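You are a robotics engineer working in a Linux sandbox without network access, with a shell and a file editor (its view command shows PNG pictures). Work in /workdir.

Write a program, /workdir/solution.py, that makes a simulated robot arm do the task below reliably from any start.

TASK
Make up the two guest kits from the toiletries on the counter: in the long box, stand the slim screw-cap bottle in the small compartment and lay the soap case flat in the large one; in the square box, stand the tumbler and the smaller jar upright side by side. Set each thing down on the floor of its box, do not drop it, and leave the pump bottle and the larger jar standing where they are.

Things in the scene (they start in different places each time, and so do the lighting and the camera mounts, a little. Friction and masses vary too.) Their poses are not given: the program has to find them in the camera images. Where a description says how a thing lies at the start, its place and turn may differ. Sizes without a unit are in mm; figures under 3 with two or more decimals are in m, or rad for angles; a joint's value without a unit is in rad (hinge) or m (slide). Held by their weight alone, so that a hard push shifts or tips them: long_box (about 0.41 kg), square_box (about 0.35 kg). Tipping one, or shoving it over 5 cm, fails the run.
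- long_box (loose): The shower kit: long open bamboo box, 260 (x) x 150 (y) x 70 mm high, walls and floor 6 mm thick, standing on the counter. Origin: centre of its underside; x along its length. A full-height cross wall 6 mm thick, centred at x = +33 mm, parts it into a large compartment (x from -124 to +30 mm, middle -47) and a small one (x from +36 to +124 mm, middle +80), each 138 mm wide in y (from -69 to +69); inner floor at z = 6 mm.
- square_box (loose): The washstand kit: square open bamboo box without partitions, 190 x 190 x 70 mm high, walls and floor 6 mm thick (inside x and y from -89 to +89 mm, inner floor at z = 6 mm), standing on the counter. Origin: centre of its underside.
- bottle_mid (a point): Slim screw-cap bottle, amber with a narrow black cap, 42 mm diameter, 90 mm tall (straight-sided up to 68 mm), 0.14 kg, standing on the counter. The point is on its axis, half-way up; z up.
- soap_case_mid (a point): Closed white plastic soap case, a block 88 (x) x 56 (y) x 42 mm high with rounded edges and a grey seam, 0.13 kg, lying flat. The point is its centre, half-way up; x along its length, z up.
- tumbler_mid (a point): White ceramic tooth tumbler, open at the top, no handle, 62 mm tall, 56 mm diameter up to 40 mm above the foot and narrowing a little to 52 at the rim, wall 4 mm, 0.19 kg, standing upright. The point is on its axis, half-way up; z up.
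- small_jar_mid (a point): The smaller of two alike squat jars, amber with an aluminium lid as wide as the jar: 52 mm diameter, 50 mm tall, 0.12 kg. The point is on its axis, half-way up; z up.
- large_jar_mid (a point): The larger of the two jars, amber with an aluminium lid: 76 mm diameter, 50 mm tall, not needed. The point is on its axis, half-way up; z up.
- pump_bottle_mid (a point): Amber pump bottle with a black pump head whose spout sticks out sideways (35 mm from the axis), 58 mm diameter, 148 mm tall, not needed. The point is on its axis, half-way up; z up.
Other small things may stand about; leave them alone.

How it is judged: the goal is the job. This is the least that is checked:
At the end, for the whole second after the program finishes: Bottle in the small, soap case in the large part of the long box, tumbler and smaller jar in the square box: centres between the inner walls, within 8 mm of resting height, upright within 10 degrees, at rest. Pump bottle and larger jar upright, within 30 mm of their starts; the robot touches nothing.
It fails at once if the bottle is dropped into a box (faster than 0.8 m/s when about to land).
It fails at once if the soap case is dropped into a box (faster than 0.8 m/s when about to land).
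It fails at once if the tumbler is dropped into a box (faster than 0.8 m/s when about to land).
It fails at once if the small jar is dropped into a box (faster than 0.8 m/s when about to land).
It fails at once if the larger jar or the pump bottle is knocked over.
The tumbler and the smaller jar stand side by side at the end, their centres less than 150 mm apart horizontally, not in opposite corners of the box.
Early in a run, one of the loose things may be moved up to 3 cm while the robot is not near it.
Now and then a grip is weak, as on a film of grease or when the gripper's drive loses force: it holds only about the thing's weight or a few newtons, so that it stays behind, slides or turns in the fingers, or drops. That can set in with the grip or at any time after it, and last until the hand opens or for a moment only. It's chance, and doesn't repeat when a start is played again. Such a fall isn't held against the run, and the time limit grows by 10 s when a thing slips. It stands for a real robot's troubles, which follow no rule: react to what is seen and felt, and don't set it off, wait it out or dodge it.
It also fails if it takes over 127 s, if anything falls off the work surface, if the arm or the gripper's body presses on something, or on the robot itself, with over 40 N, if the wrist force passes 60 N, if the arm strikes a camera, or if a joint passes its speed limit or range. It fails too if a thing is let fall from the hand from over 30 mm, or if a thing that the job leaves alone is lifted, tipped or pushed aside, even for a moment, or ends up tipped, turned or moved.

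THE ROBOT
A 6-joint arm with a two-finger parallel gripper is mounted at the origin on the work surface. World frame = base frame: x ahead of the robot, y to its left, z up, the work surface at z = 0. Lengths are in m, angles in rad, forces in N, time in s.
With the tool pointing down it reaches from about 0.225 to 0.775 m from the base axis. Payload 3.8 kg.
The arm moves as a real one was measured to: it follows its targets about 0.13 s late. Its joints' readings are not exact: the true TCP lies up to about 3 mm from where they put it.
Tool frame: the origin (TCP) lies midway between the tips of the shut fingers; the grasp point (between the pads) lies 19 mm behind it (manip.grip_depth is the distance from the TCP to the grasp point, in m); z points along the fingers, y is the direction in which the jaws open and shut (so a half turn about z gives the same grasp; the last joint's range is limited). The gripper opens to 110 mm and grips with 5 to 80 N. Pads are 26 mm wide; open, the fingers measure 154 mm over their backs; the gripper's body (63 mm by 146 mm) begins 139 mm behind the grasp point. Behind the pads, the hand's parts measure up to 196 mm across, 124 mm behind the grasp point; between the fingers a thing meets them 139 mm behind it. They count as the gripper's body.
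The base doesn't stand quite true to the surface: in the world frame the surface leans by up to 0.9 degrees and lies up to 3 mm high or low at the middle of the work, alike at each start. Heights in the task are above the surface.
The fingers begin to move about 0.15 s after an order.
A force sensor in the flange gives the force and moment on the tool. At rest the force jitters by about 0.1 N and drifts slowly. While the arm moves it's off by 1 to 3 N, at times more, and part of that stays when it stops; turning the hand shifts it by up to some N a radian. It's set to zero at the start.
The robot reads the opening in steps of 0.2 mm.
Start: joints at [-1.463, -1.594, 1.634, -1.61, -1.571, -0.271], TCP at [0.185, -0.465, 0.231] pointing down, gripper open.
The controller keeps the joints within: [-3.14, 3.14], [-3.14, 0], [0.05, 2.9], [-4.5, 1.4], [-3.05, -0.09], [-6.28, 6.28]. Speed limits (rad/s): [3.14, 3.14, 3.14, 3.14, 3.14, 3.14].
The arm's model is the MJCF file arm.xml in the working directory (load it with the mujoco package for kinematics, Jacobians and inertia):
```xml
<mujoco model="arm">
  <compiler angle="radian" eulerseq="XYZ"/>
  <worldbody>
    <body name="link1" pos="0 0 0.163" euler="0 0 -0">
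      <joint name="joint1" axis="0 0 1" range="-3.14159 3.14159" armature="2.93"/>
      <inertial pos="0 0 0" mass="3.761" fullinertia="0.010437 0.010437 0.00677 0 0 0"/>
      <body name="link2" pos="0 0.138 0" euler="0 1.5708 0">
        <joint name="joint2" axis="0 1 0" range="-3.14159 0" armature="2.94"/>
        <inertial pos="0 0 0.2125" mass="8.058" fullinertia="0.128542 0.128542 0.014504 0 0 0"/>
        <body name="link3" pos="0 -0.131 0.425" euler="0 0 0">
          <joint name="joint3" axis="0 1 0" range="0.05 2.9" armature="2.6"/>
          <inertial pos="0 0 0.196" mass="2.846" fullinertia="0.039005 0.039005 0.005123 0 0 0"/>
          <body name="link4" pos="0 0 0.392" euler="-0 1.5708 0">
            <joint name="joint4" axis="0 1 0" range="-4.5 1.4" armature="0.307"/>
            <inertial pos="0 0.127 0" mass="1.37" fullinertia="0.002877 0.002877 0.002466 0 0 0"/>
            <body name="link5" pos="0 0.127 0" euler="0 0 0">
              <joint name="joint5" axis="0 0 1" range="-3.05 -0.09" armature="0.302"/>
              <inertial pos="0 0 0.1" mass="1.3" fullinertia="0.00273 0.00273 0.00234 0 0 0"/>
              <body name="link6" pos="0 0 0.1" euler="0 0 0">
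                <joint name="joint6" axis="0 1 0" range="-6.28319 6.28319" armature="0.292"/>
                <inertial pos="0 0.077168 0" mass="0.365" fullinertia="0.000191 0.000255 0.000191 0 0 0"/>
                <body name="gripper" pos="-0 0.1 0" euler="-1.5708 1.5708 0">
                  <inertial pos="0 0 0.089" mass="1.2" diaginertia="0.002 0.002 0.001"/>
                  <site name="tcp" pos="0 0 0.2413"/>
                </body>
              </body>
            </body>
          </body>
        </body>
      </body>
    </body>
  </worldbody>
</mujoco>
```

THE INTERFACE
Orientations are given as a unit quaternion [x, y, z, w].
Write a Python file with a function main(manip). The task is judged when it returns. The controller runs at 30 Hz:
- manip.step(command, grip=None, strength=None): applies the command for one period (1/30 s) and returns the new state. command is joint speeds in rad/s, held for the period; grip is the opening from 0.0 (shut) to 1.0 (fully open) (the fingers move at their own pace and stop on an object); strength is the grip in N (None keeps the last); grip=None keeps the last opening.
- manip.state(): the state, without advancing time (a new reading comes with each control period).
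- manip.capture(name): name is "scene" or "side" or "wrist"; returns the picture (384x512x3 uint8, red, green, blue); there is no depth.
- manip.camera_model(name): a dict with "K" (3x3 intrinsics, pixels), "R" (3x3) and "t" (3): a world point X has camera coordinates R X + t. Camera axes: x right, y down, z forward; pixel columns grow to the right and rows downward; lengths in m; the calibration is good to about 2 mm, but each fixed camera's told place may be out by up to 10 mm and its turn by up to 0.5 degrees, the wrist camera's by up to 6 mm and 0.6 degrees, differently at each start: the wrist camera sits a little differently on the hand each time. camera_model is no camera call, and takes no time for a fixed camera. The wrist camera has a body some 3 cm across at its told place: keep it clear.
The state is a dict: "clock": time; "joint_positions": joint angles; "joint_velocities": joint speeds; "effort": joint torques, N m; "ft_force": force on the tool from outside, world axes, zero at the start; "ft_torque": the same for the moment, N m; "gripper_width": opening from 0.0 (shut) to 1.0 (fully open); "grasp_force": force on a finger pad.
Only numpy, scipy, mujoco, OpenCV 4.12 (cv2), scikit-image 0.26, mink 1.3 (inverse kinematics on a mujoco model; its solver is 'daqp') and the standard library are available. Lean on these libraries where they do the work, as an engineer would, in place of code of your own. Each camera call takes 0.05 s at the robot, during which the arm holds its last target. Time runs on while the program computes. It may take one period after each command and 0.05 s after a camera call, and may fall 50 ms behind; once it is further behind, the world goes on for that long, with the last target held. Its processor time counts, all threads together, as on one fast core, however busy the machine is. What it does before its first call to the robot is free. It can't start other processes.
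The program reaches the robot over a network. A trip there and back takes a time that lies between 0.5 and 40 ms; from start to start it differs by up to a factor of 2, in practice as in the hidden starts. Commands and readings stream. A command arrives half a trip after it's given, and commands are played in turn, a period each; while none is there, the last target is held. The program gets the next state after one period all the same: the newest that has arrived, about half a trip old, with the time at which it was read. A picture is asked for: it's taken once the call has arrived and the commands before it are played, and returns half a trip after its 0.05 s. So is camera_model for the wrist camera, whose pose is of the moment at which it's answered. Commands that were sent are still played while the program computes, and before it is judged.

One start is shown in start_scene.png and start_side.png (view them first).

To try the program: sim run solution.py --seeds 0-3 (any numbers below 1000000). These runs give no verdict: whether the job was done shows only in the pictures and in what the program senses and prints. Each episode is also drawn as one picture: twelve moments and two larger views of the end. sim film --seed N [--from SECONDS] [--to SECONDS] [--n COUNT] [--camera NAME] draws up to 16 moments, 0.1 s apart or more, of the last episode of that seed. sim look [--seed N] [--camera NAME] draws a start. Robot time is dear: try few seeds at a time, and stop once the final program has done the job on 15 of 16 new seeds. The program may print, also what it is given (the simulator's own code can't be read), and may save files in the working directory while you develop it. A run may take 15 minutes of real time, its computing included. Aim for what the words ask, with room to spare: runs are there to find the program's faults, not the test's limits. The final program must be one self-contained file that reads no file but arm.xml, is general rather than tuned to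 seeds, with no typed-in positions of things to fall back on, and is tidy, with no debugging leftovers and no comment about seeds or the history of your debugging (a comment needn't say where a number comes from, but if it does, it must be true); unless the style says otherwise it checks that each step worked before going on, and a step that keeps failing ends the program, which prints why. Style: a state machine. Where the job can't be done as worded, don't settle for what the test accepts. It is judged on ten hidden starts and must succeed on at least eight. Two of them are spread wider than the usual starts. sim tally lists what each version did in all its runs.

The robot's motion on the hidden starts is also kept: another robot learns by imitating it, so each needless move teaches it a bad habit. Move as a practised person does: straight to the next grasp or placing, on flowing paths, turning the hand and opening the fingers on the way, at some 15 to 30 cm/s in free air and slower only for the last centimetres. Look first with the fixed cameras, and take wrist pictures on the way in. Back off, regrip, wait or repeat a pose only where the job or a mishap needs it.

View /workdir/start_scene.png

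View /workdir/start_side.png

```bash
cd /workdir; ls -la; cat arm.xml | head -5; sim --help; sim run --help; sim look --help; sim film --help; nproc
```

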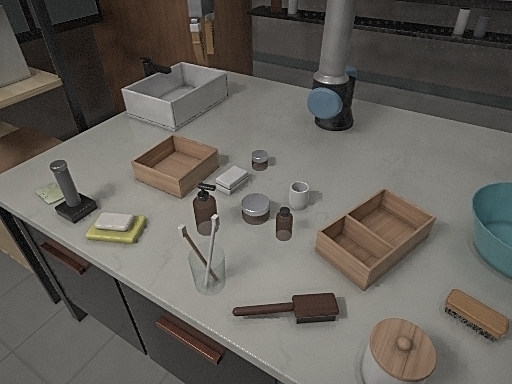

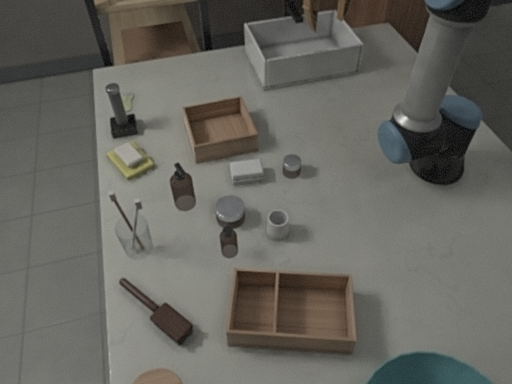

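```text
total 556
drwxr-xr-x  3 agent agent   4096 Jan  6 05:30 .
drwxr-xr-x 23 root  root    4096 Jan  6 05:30 ..
-rw-r--r--  1 agent agent   1907 Jan  1  1970 arm.xml
drwxr-xr-x  2 agent agent   4096 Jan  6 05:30 pics
-rw-r--r--  1 agent agent 298801 Jan  1  1970 start_scene.png
-rw-r--r--  1 agent agent 252361 Jan  1  1970 start_side.png
<mujoco model="arm">
  <compiler angle="radian" eulerseq="XYZ"/>
  <worldbody>
    <body name="link1" pos="0 0 0.163" euler="0 0 -0">
      <joint name="joint1" axis="0 0 1" range="-3.14159 3.14159" armature="2.93"/>
usage: sim [-h] {run,look,film,tally} ...

positional arguments:
  {run,look,film,tally}

options:
  -h, --help            show this help message and exit
usage: sim run [-h] [--seeds SEEDS] [--film] program

positional arguments:
  program

options:
  -h, --help     show this help message and exit
  --seeds SEEDS
  --film
usage: sim look [-h] [--seed SEED] [--camera CAMERA]

options:
  -h, --help       show this help message and exit
  --seed SEED
  --camera CAMERA
usage: sim film [-h] [--seed SEED] [--from START] [--to STOP] [--n N]
                [--camera CAMERA]

options:
  -h, --help       show this help message and exit
  --seed SEED
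  --from START
  --to STOP
  --n N
  --camera CAMERA
4
```

```bash
cd /workdir; for s in 1 2; do sim look --seed $s; done; sim look --seed 1 --camera wrist; ls pics; sim tally; python -V
```

```text
picture: /workdir/pics/look_1.png
picture: /workdir/pics/look_2.png
picture: /workdir/pics/look_3.png
look_1.png
look_2.png
look_3.png
no runs yet
Python 3.13.15
```

View /workdir/pics/look_1.png

View /workdir/pics/look_2.png

View /workdir/pics/look_3.png

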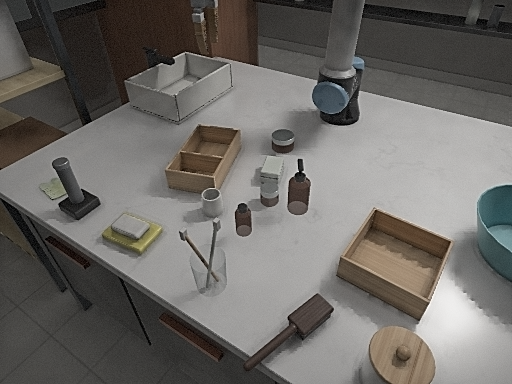

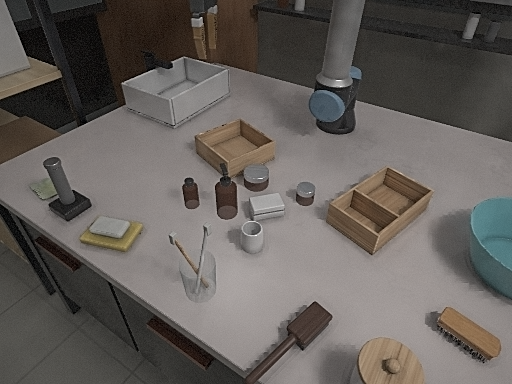

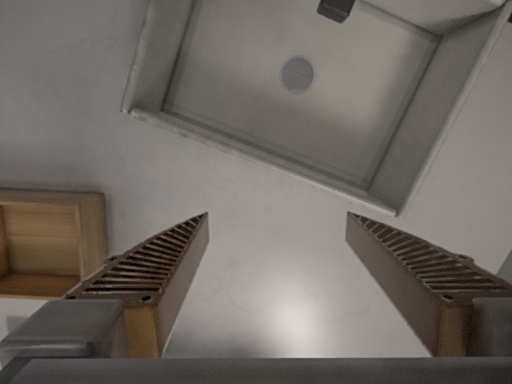

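```bash
cd /workdir; mkdir -p dev data; cat > dev/grab.py <<'E'
import numpy as np, pickle, os, time
def main(manip):
    d={'state':manip.state()}
    for n in ('scene','side','wrist'):
        d[n]=[manip.capture(n) for _ in range(2 if n!='wrist' else 1)]; d[n+'_m']=manip.camera_model(n)
    k=len([f for f in os.listdir('data') if f.startswith('g')])
    pickle.dump(d,open(f'data/g{k}.pkl','wb'))
    np.set_printoptions(precision=4,suppress=True)
    print(k,manip.state()['clock'])
    if k<2: print(d['state'],[d[n+'_m'] for n in ('scene','side','wrist')],manip.grip_depth,dir(manip))
E
sim run dev/grab.py --seeds 0-1; ls data pics; sim tally
```

```text
seed 0: ran (1.77 s)
  peaks (forces smoothed over 0.04 s; joint_speed as a share of its limit): {'wrist_N': 0.02, 'joint_speed': 0.0}
  printed:
    1 0.4583
    {'clock': 0.0, 'joint_positions': array([-1.4633, -1.5943,  1.6338, -1.6103, -1.5708, -0.2714]), 'joint_velocities': array([ 0.0019, -0.0009, -0.0034, -0.0015, -0.0026, -0.0003]), 'effort': array([ -0.1305, -23.0883, -24.5983,  -2.8582,  -0.0092,   0.0067]), 'ft_force': array([0., 0., 0.]), 'ft_torque': array([-0.0001, -0.001 ,  0.0006]), 'grasp_force': 0.0, 'gripper_width': 1.0001266968325793} [{'K': array([[353.7896,   0.    , 256.352 ],
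           [  0.    , 353.7896, 181.5438],
           [  0.    ,   0.    ,   1.    ]]), 'R': array([[-0.5115,  0.8591,  0.0136],
           [ 0.5391,  0.3333, -0.7735],
           [-0.6691, -0.3883, -0.6336]]), 't': array([ 0.2891, -0.2307,  1.3965])}, {'K': array([[446.8028,   0.    , 257.5724],
           [  0.    , 446.8028, 184.2623],
           [  0.    ,   0.    ,   1.    ]]), 'R': array([[-0.9788,  0.2047, -0.0002],
           [ 0.1513,  0.7229, -0.6742],
           [-0.1379, -0.6599, -0.7386]]), 't': array([ 0.5419, -0.0249,  1.2776])}, {'K': array([[289.1616,   0.    , 257.9654],
           [  0.    , 289.1616, 193.2255],
           [  0.    ,   0.    ,   1.    ]]), 'R': array([[-0.9298, -0.3681, -0.001 ],
           [-0.358 ,  0.9038,  0.2346],
           [-0.0854,  0.2185, -0.9721]]), 't': array([0.0211, 0.4549, 0.5741])}] 0.0189 ['PlanningError', '__class__', '__delattr__', '__dict__', '__dir__', '__doc__', '__eq__', '__format__', '__ge__', '__getattribute__', '__getstate__', '__gt__', '__hash__', '__init__', '__init_subclass__', '__le__', '__lt__', '__module__', '__ne__', '__new__', '__reduce__', '__reduce_ex__', '__repr__', '__setattr__', '__sizeof__', '__str__', '__subclasshook__', '__weakref__', 'camera_model', 'capture', 'grip_depth', 'state', 'step']
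seed 1: ran (1.7 s)
  peaks (forces smoothed over 0.04 s; joint_speed as a share of its limit): {'wrist_N': 0.02, 'joint_speed': 0.0}
  printed:
    0 0.3917
    {'clock': 0.0, 'joint_positions': array([-1.4633, -1.5943,  1.6338, -1.6103, -1.5708, -0.2713]), 'joint_velocities': array([-0.0005,  0.0008, -0.0029, -0.0002,  0.004 ,  0.0027]), 'effort': array([ -0.1269, -23.1105, -24.5899,  -2.8557,   0.0094,   0.0157]), 'ft_force': array([0., 0., 0.]), 'ft_torque': array([0.011 , 0.0074, 0.0042]), 'grasp_force': 0.0, 'gripper_width': 1.0001266968325793} [{'K': array([[353.7896,   0.    , 256.352 ],
           [  0.    , 353.7896, 181.5438],
           [  0.    ,   0.    ,   1.    ]]), 'R': array([[-0.5416,  0.8405, -0.0123],
           [ 0.5536,  0.3457, -0.7577],
           [-0.6326, -0.4172, -0.6525]]), 't': array([ 0.3244, -0.2661,  1.3745])}, {'K': array([[446.8028,   0.    , 257.5724],
           [  0.    , 446.8028, 184.2623],
           [  0.    ,   0.    ,   1.    ]]), 'R': array([[-0.9688,  0.2477, -0.0013],
           [ 0.1817,  0.7071, -0.6833],
           [-0.1684, -0.6623, -0.7301]]), 't': array([ 0.5204, -0.0296,  1.2913])}, {'K': array([[289.1616,   0.    , 257.9654],
           [  0.    , 289.1616, 193.2255],
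           [  0.    ,   0.    ,   1.    ]]), 'R': array([[-0.9298, -0.3681, -0.001 ],
           [-0.358 ,  0.9038,  0.2346],
           [-0.0854,  0.2185, -0.9721]]), 't': array([0.0211, 0.4549, 0.5741])}] 0.0189 ['PlanningError', '__class__', '__delattr__', '__dict__', '__dir__', '__doc__', '__eq__', '__format__', '__ge__', '__getattribute__', '__getstate__', '__gt__', '__hash__', '__init__', '__init_subclass__', '__le__', '__lt__', '__module__', '__ne__', '__new__', '__reduce__', '__reduce_ex__', '__repr__', '__setattr__', '__sizeof__', '__str__', '__subclasshook__', '__weakref__', 'camera_model', 'capture', 'grip_depth', 'state', 'step']
2 run
data:
g0.pkl
g1.pkl

pics:
look_1.png
look_2.png
look_3.png
version 1, dev/grab.py: 2 runs, on seeds 0-1; peak wrist force 0 N, highest fall 0 mm, largest shift of a thing to be left alone 0 mm
The program as it stands hasn't run.
```

```bash
cd /workdir; cat > dev/grab.py <<'E'
import numpy as np, pickle
def main(manip):
    d={'state':manip.state()}
    for n in ('scene','side','wrist'):
        d[n]=[manip.capture(n) for _ in range(2 if n!='wrist' else 1)]; d[n+'_m']=manip.camera_model(n)
    k='%06d'%(abs(d['scene_m']['t'][0])*1e6)
    pickle.dump(d,open(f'data/k{k}.pkl','wb'))
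    print('KEY',k)
E
mv data/g1.pkl data/s0.pkl; mv data/g0.pkl data/s1.pkl
sim run dev/grab.py --seeds 2-15 > /tmp/o.txt; python - <<'E'
import re,os
t=open('/tmp/o.txt').read()
for s,k in re.findall(r'seed (\d+):.*?KEY (\d+)',t,re.S): os.rename(f'data/k{k}.pkl',f'data/s{s}.pkl')
import pickle,cv2,numpy as np
for n in ('scene','side'):
  for h in (0,1):
    ims=[pickle.load(open(f'data/s{s}.pkl','rb'))[n][0][...,::-1] for s in range(h*8,h*8+8)]
    ims.append(ims[0]*0)
    cv2.imwrite(f'/tmp/{n}{h}.png',np.vstack([np.hstack(ims[i*3:i*3+3]) for i in range(3)]))
E
tail -3 /tmp/o.txt
```

View /tmp/scene0.png

View /tmp/side0.png

View /tmp/scene1.png

View /tmp/side1.png

```text
  printed:
    KEY 270040
14 run
```

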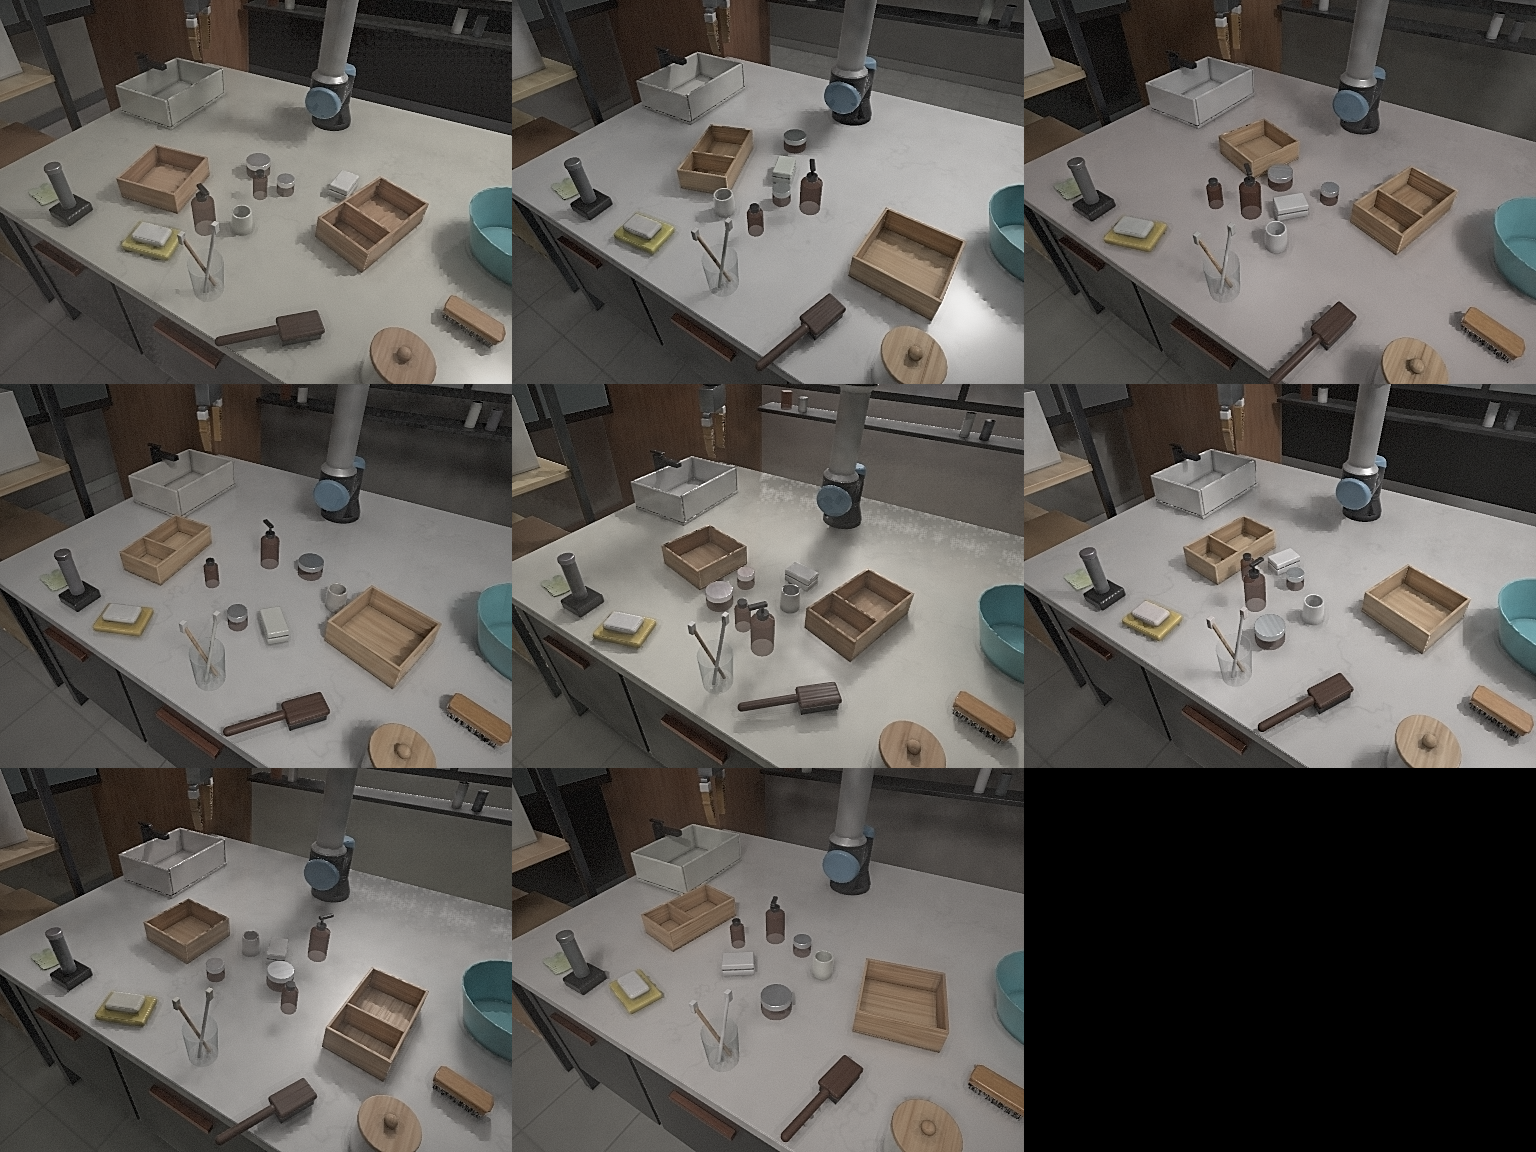

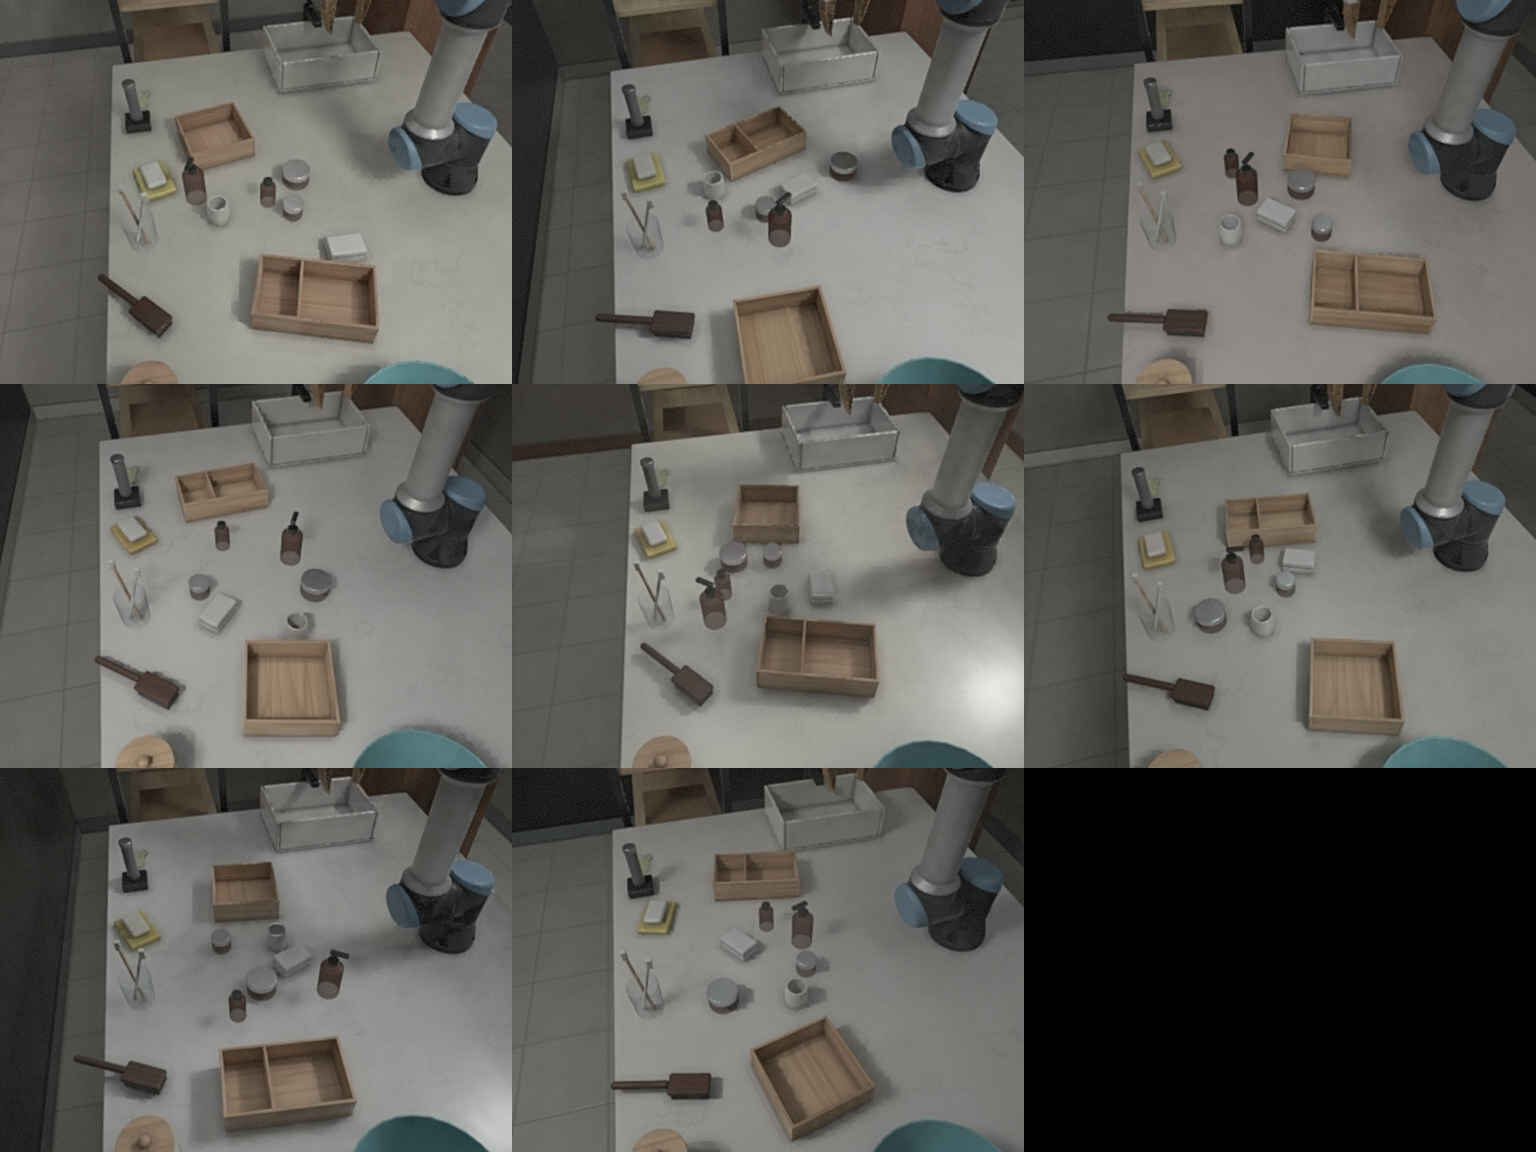

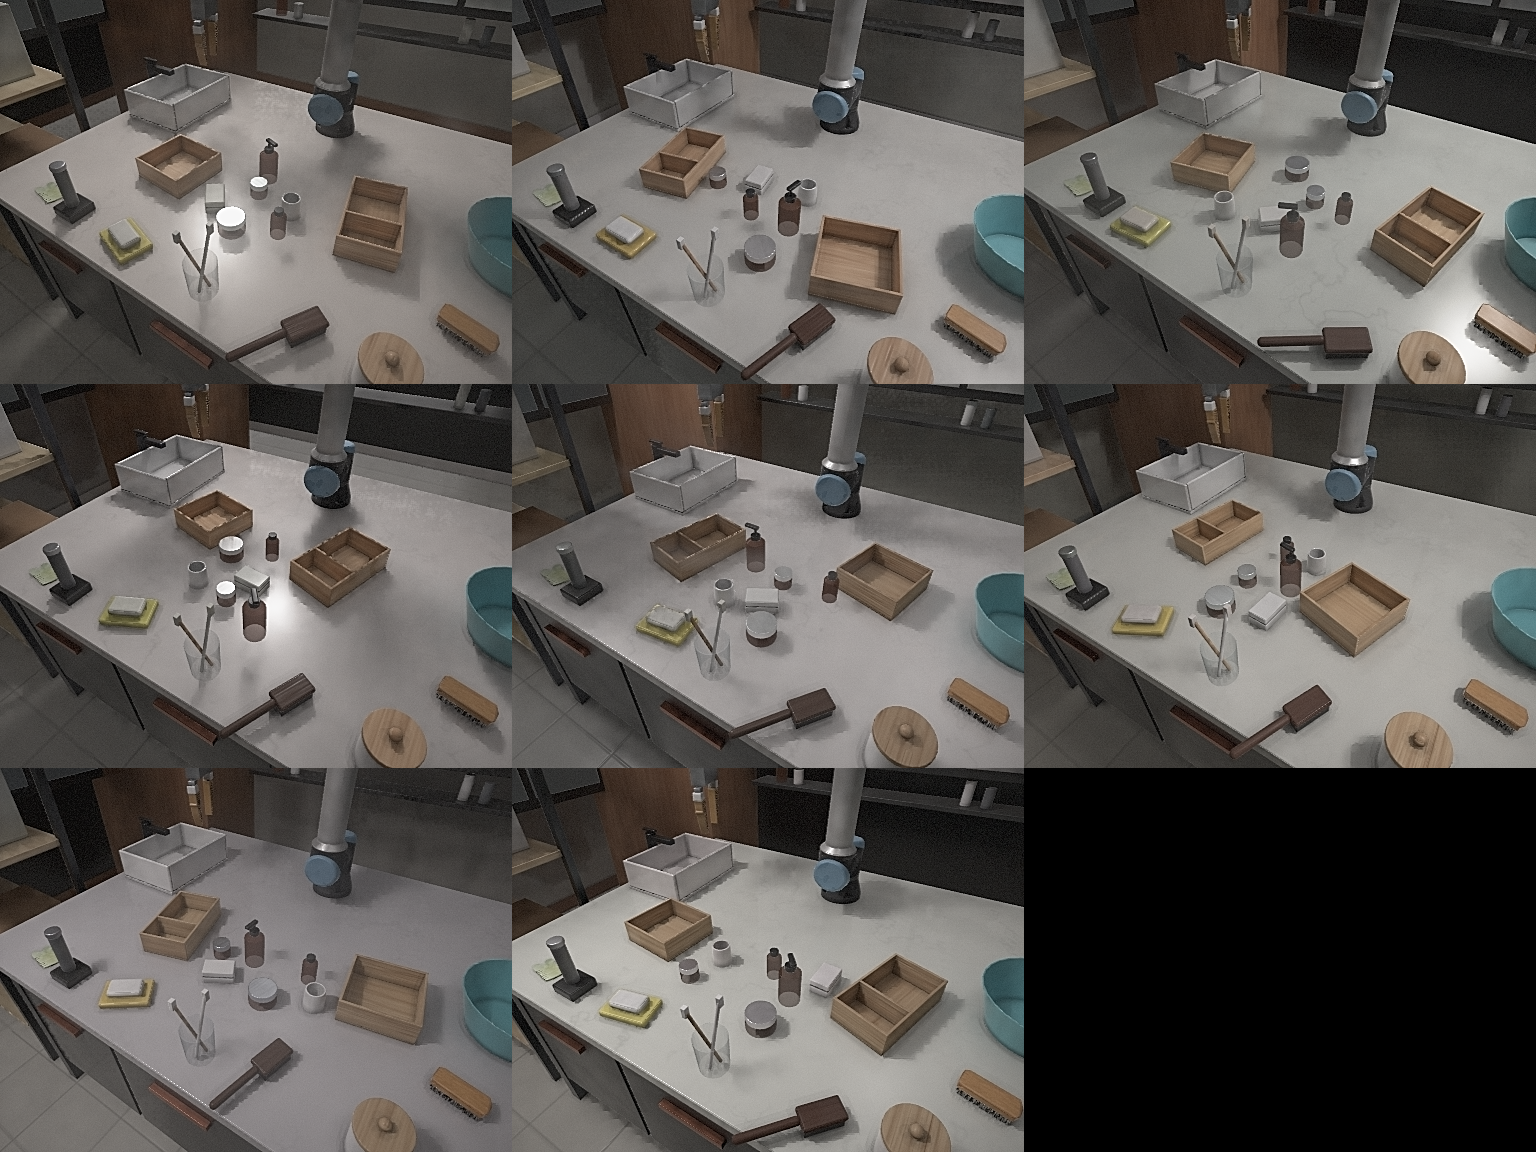

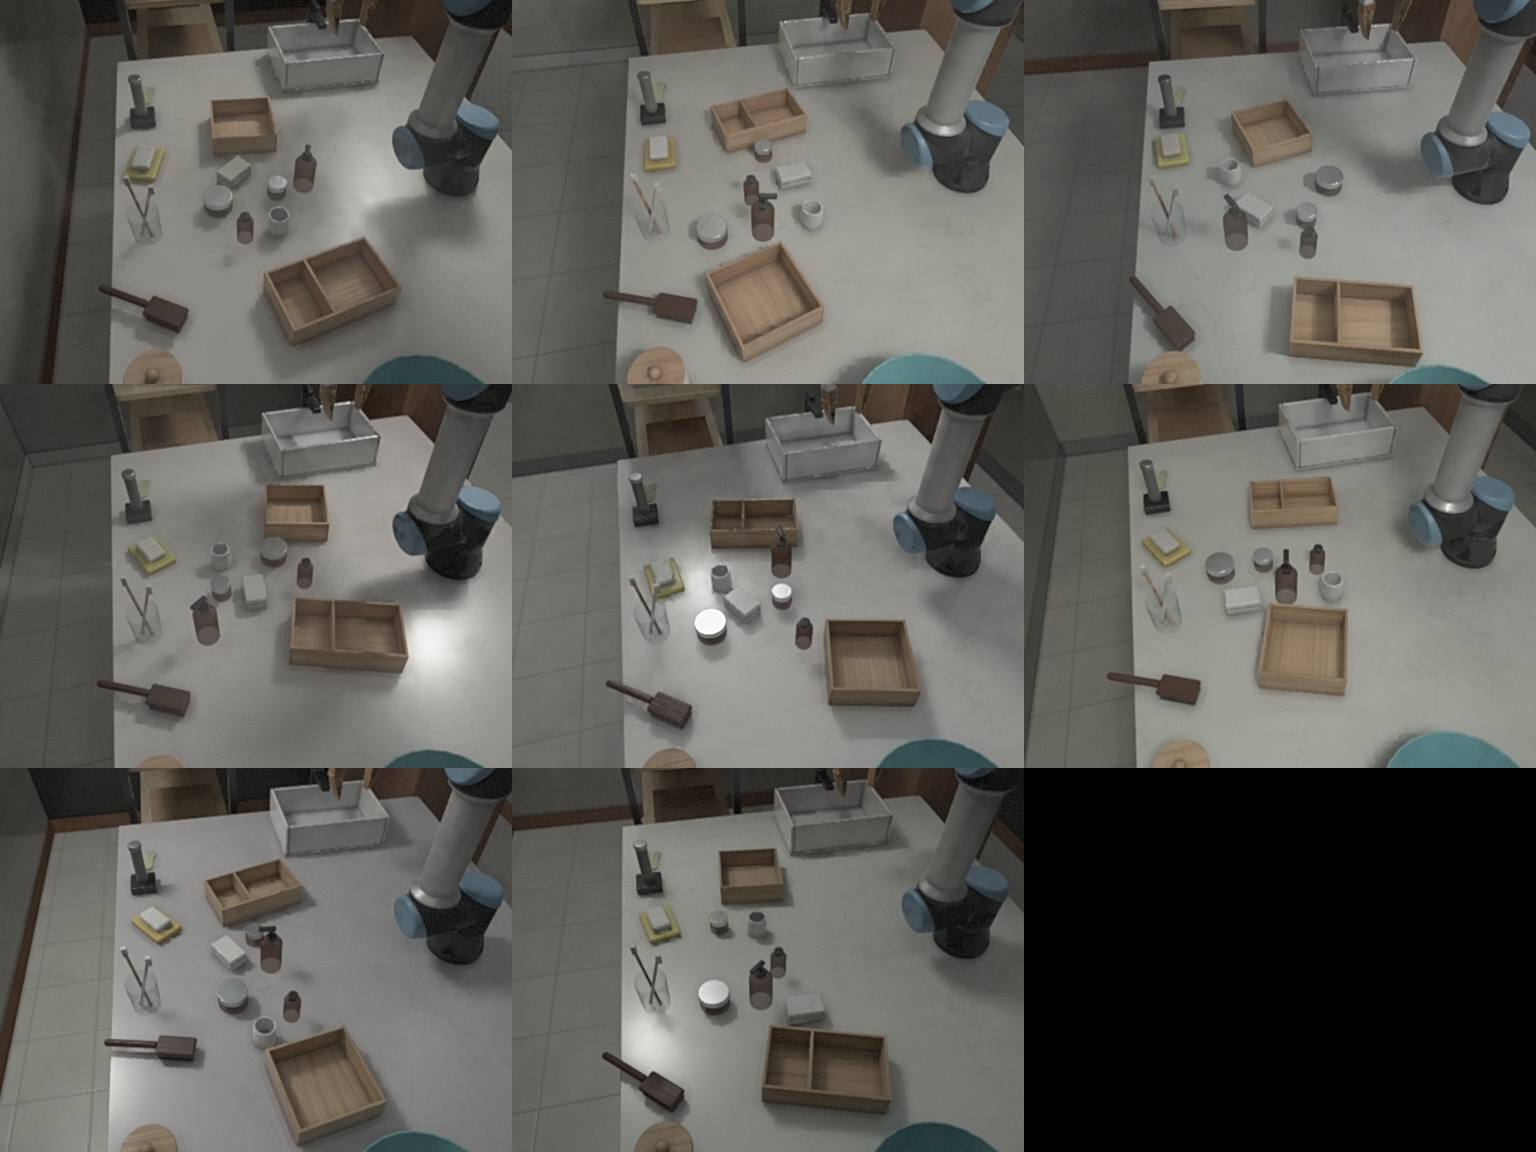

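```bash
cd /workdir; cat > dev/survey.py <<'E'
import numpy as np, pickle, mujoco
from scipy.spatial.transform import Rotation as Rot
m=mujoco.MjModel.from_xml_path('arm.xml'); d=mujoco.MjData(m)
def fk(q):
    d.qpos[:]=q; mujoco.mj_kinematics(m,d); mujoco.mj_comPos(m,d)
    return d.site_xpos[0].copy(), d.site_xmat[0].reshape(3,3).copy()
def down(y): return Rot.from_euler('z',y).as_matrix()@np.diag([1,-1,-1.])
def ik(q,p,R):
    q=q.copy(); J=np.zeros((6,6))
    for _ in range(4):
        p0,R0=fk(q); mujoco.mj_jacSite(m,d,J[:3],J[3:],0)
        q+=np.linalg.solve(J,np.r_[p-p0,Rot.from_matrix(R@R0.T).as_rotvec()])
    return q
def main(manip):
    s=manip.state(); q=s['joint_positions'].copy(); p,R=fk(q); yaw=np.arctan2(R[1,0],R[0,0])
    print(p,R,yaw)
    log=[];shots=[]
    def shot(n):
        t0=manip.state(); im=manip.capture(n); t1=manip.state(); cm=manip.camera_model(n); shots.append(dict(n=n,im=im,cm=cm,s0=t0,s1=t1,s=manip.state(),i=len(log),q=q.copy()))
    for n in ('scene','side','wrist'): shot(n)
    cur=np.r_[p,yaw]
    def go(g,T,grip=None,at=()):
        nonlocal q,cur
        N=int(T*30); g=np.array(g)
        for i in range(1,N+1):
            u=i/N; x=cur+(g-cur)*(10*u**3-15*u**4+6*u**5)
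            qn=ik(q,x[:3],down(x[3])); s=manip.step((qn-q)*30,grip=grip); q=qn; log.append((q.copy(),s))
            if i in at: shot('wrist')
        cur=g
    go([.45,-.05,.24,yaw+.8],2.6,at=(40,60)); shot('wrist'); go(cur,.4); shot('wrist')
    go([.5,.1,.22,yaw+2.0],1.5,grip=.7); go(cur,.4); shot('wrist'); shot('side'); shot('scene')
    go([.5,0,.22,yaw+1.0],1.3,grip=0); go(cur,.4); shot('wrist'); shot('side'); shot('scene')
    k='%06d'%(abs(shots[0]['cm']['t'][0])*1e6)
    pickle.dump(dict(log=log,shots=shots),open(f'data/k{k}.pkl','wb')); print('KEY',k)
E
cat > dev/ren.py <<'E'
import re,os,sys
t=open('/tmp/o.txt').read()
for s,k in re.findall(r'seed (\d+):.*?KEY (\d+)',t,re.S): os.rename(f'data/k{k}.pkl',f'data/{sys.argv[1]}{s}.pkl')
E
sim run dev/survey.py --seeds 4-6 > /tmp/o.txt; python dev/ren.py w; cat /tmp/o.txt
python - <<'E'
import pickle,cv2,numpy as np
D=pickle.load(open('data/w4.pkl','rb'))
ims=[s['im'][...,::-1] for s in D['shots'][2:]]; ims+= [ims[0]*0]*(12-len(ims))
cv2.imwrite('/tmp/a.png',np.vstack([np.hstack(ims[i*3:i*3+3]) for i in range(4)]))
r=[]
for s in (4,6,12):
  d=pickle.load(open(f'data/s{s}.pkl','rb'))
  r.append(np.hstack([cv2.resize(d['scene'][0][130:280,170:370,::-1],None,fx=4,fy=4,interpolation=cv2.INTER_CUBIC),cv2.resize(d['side'][0][130:280,170:370,::-1],None,fx=4,fy=4,interpolation=cv2.INTER_CUBIC)]))
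cv2.imwrite('/tmp/b.png',np.vstack(r))
E
```

View /tmp/a.png

View /tmp/b.png

```text
seed 4: ran (9.19 s)
  peaks (forces smoothed over 0.04 s; joint_speed as a share of its limit): {'wrist_N': 3.35, 'joint_speed': 0.35}
  printed:
    [ 0.18491437 -0.46453292  0.23108407] [[-3.69813845e-01  9.29105871e-01  4.85955295e-06]
     [ 9.29105869e-01  3.69813844e-01  6.55574632e-05]
     [ 5.91126940e-05  2.87590967e-05 -9.99999998e-01]] 1.9496049808610405
    KEY 293421
seed 5: ran (9.13 s)
  peaks (forces smoothed over 0.04 s; joint_speed as a share of its limit): {'wrist_N': 3.35, 'joint_speed': 0.35}
  printed:
    [ 0.18492639 -0.46455226  0.23110861] [[-3.69858442e-01  9.29088119e-01  2.83788303e-05]
     [ 9.29088118e-01  3.69858443e-01 -4.05310179e-05]
     [-4.81530371e-05  1.13756949e-05 -9.99999999e-01]] 1.949652980649752
    KEY 327847
seed 6: ran (9.23 s)
  peaks (forces smoothed over 0.04 s; joint_speed as a share of its limit): {'wrist_N': 3.35, 'joint_speed': 0.35}
  printed:
    [ 0.18488242 -0.46455112  0.23110501] [[-3.69746948e-01  9.29132495e-01 -3.51382844e-05]
     [ 9.29132495e-01  3.69746948e-01 -1.11760105e-05]
     [ 2.60827891e-06 -3.67804177e-05 -9.99999999e-01]] 1.9495329801667576
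    KEY 299289
seed 4 drawn, picture: /workdir/pics/film_19_4.png
seed 5 drawn, picture: /workdir/pics/film_19_5.png
seed 6 drawn, picture: /workdir/pics/film_19_6.png
3 run
```

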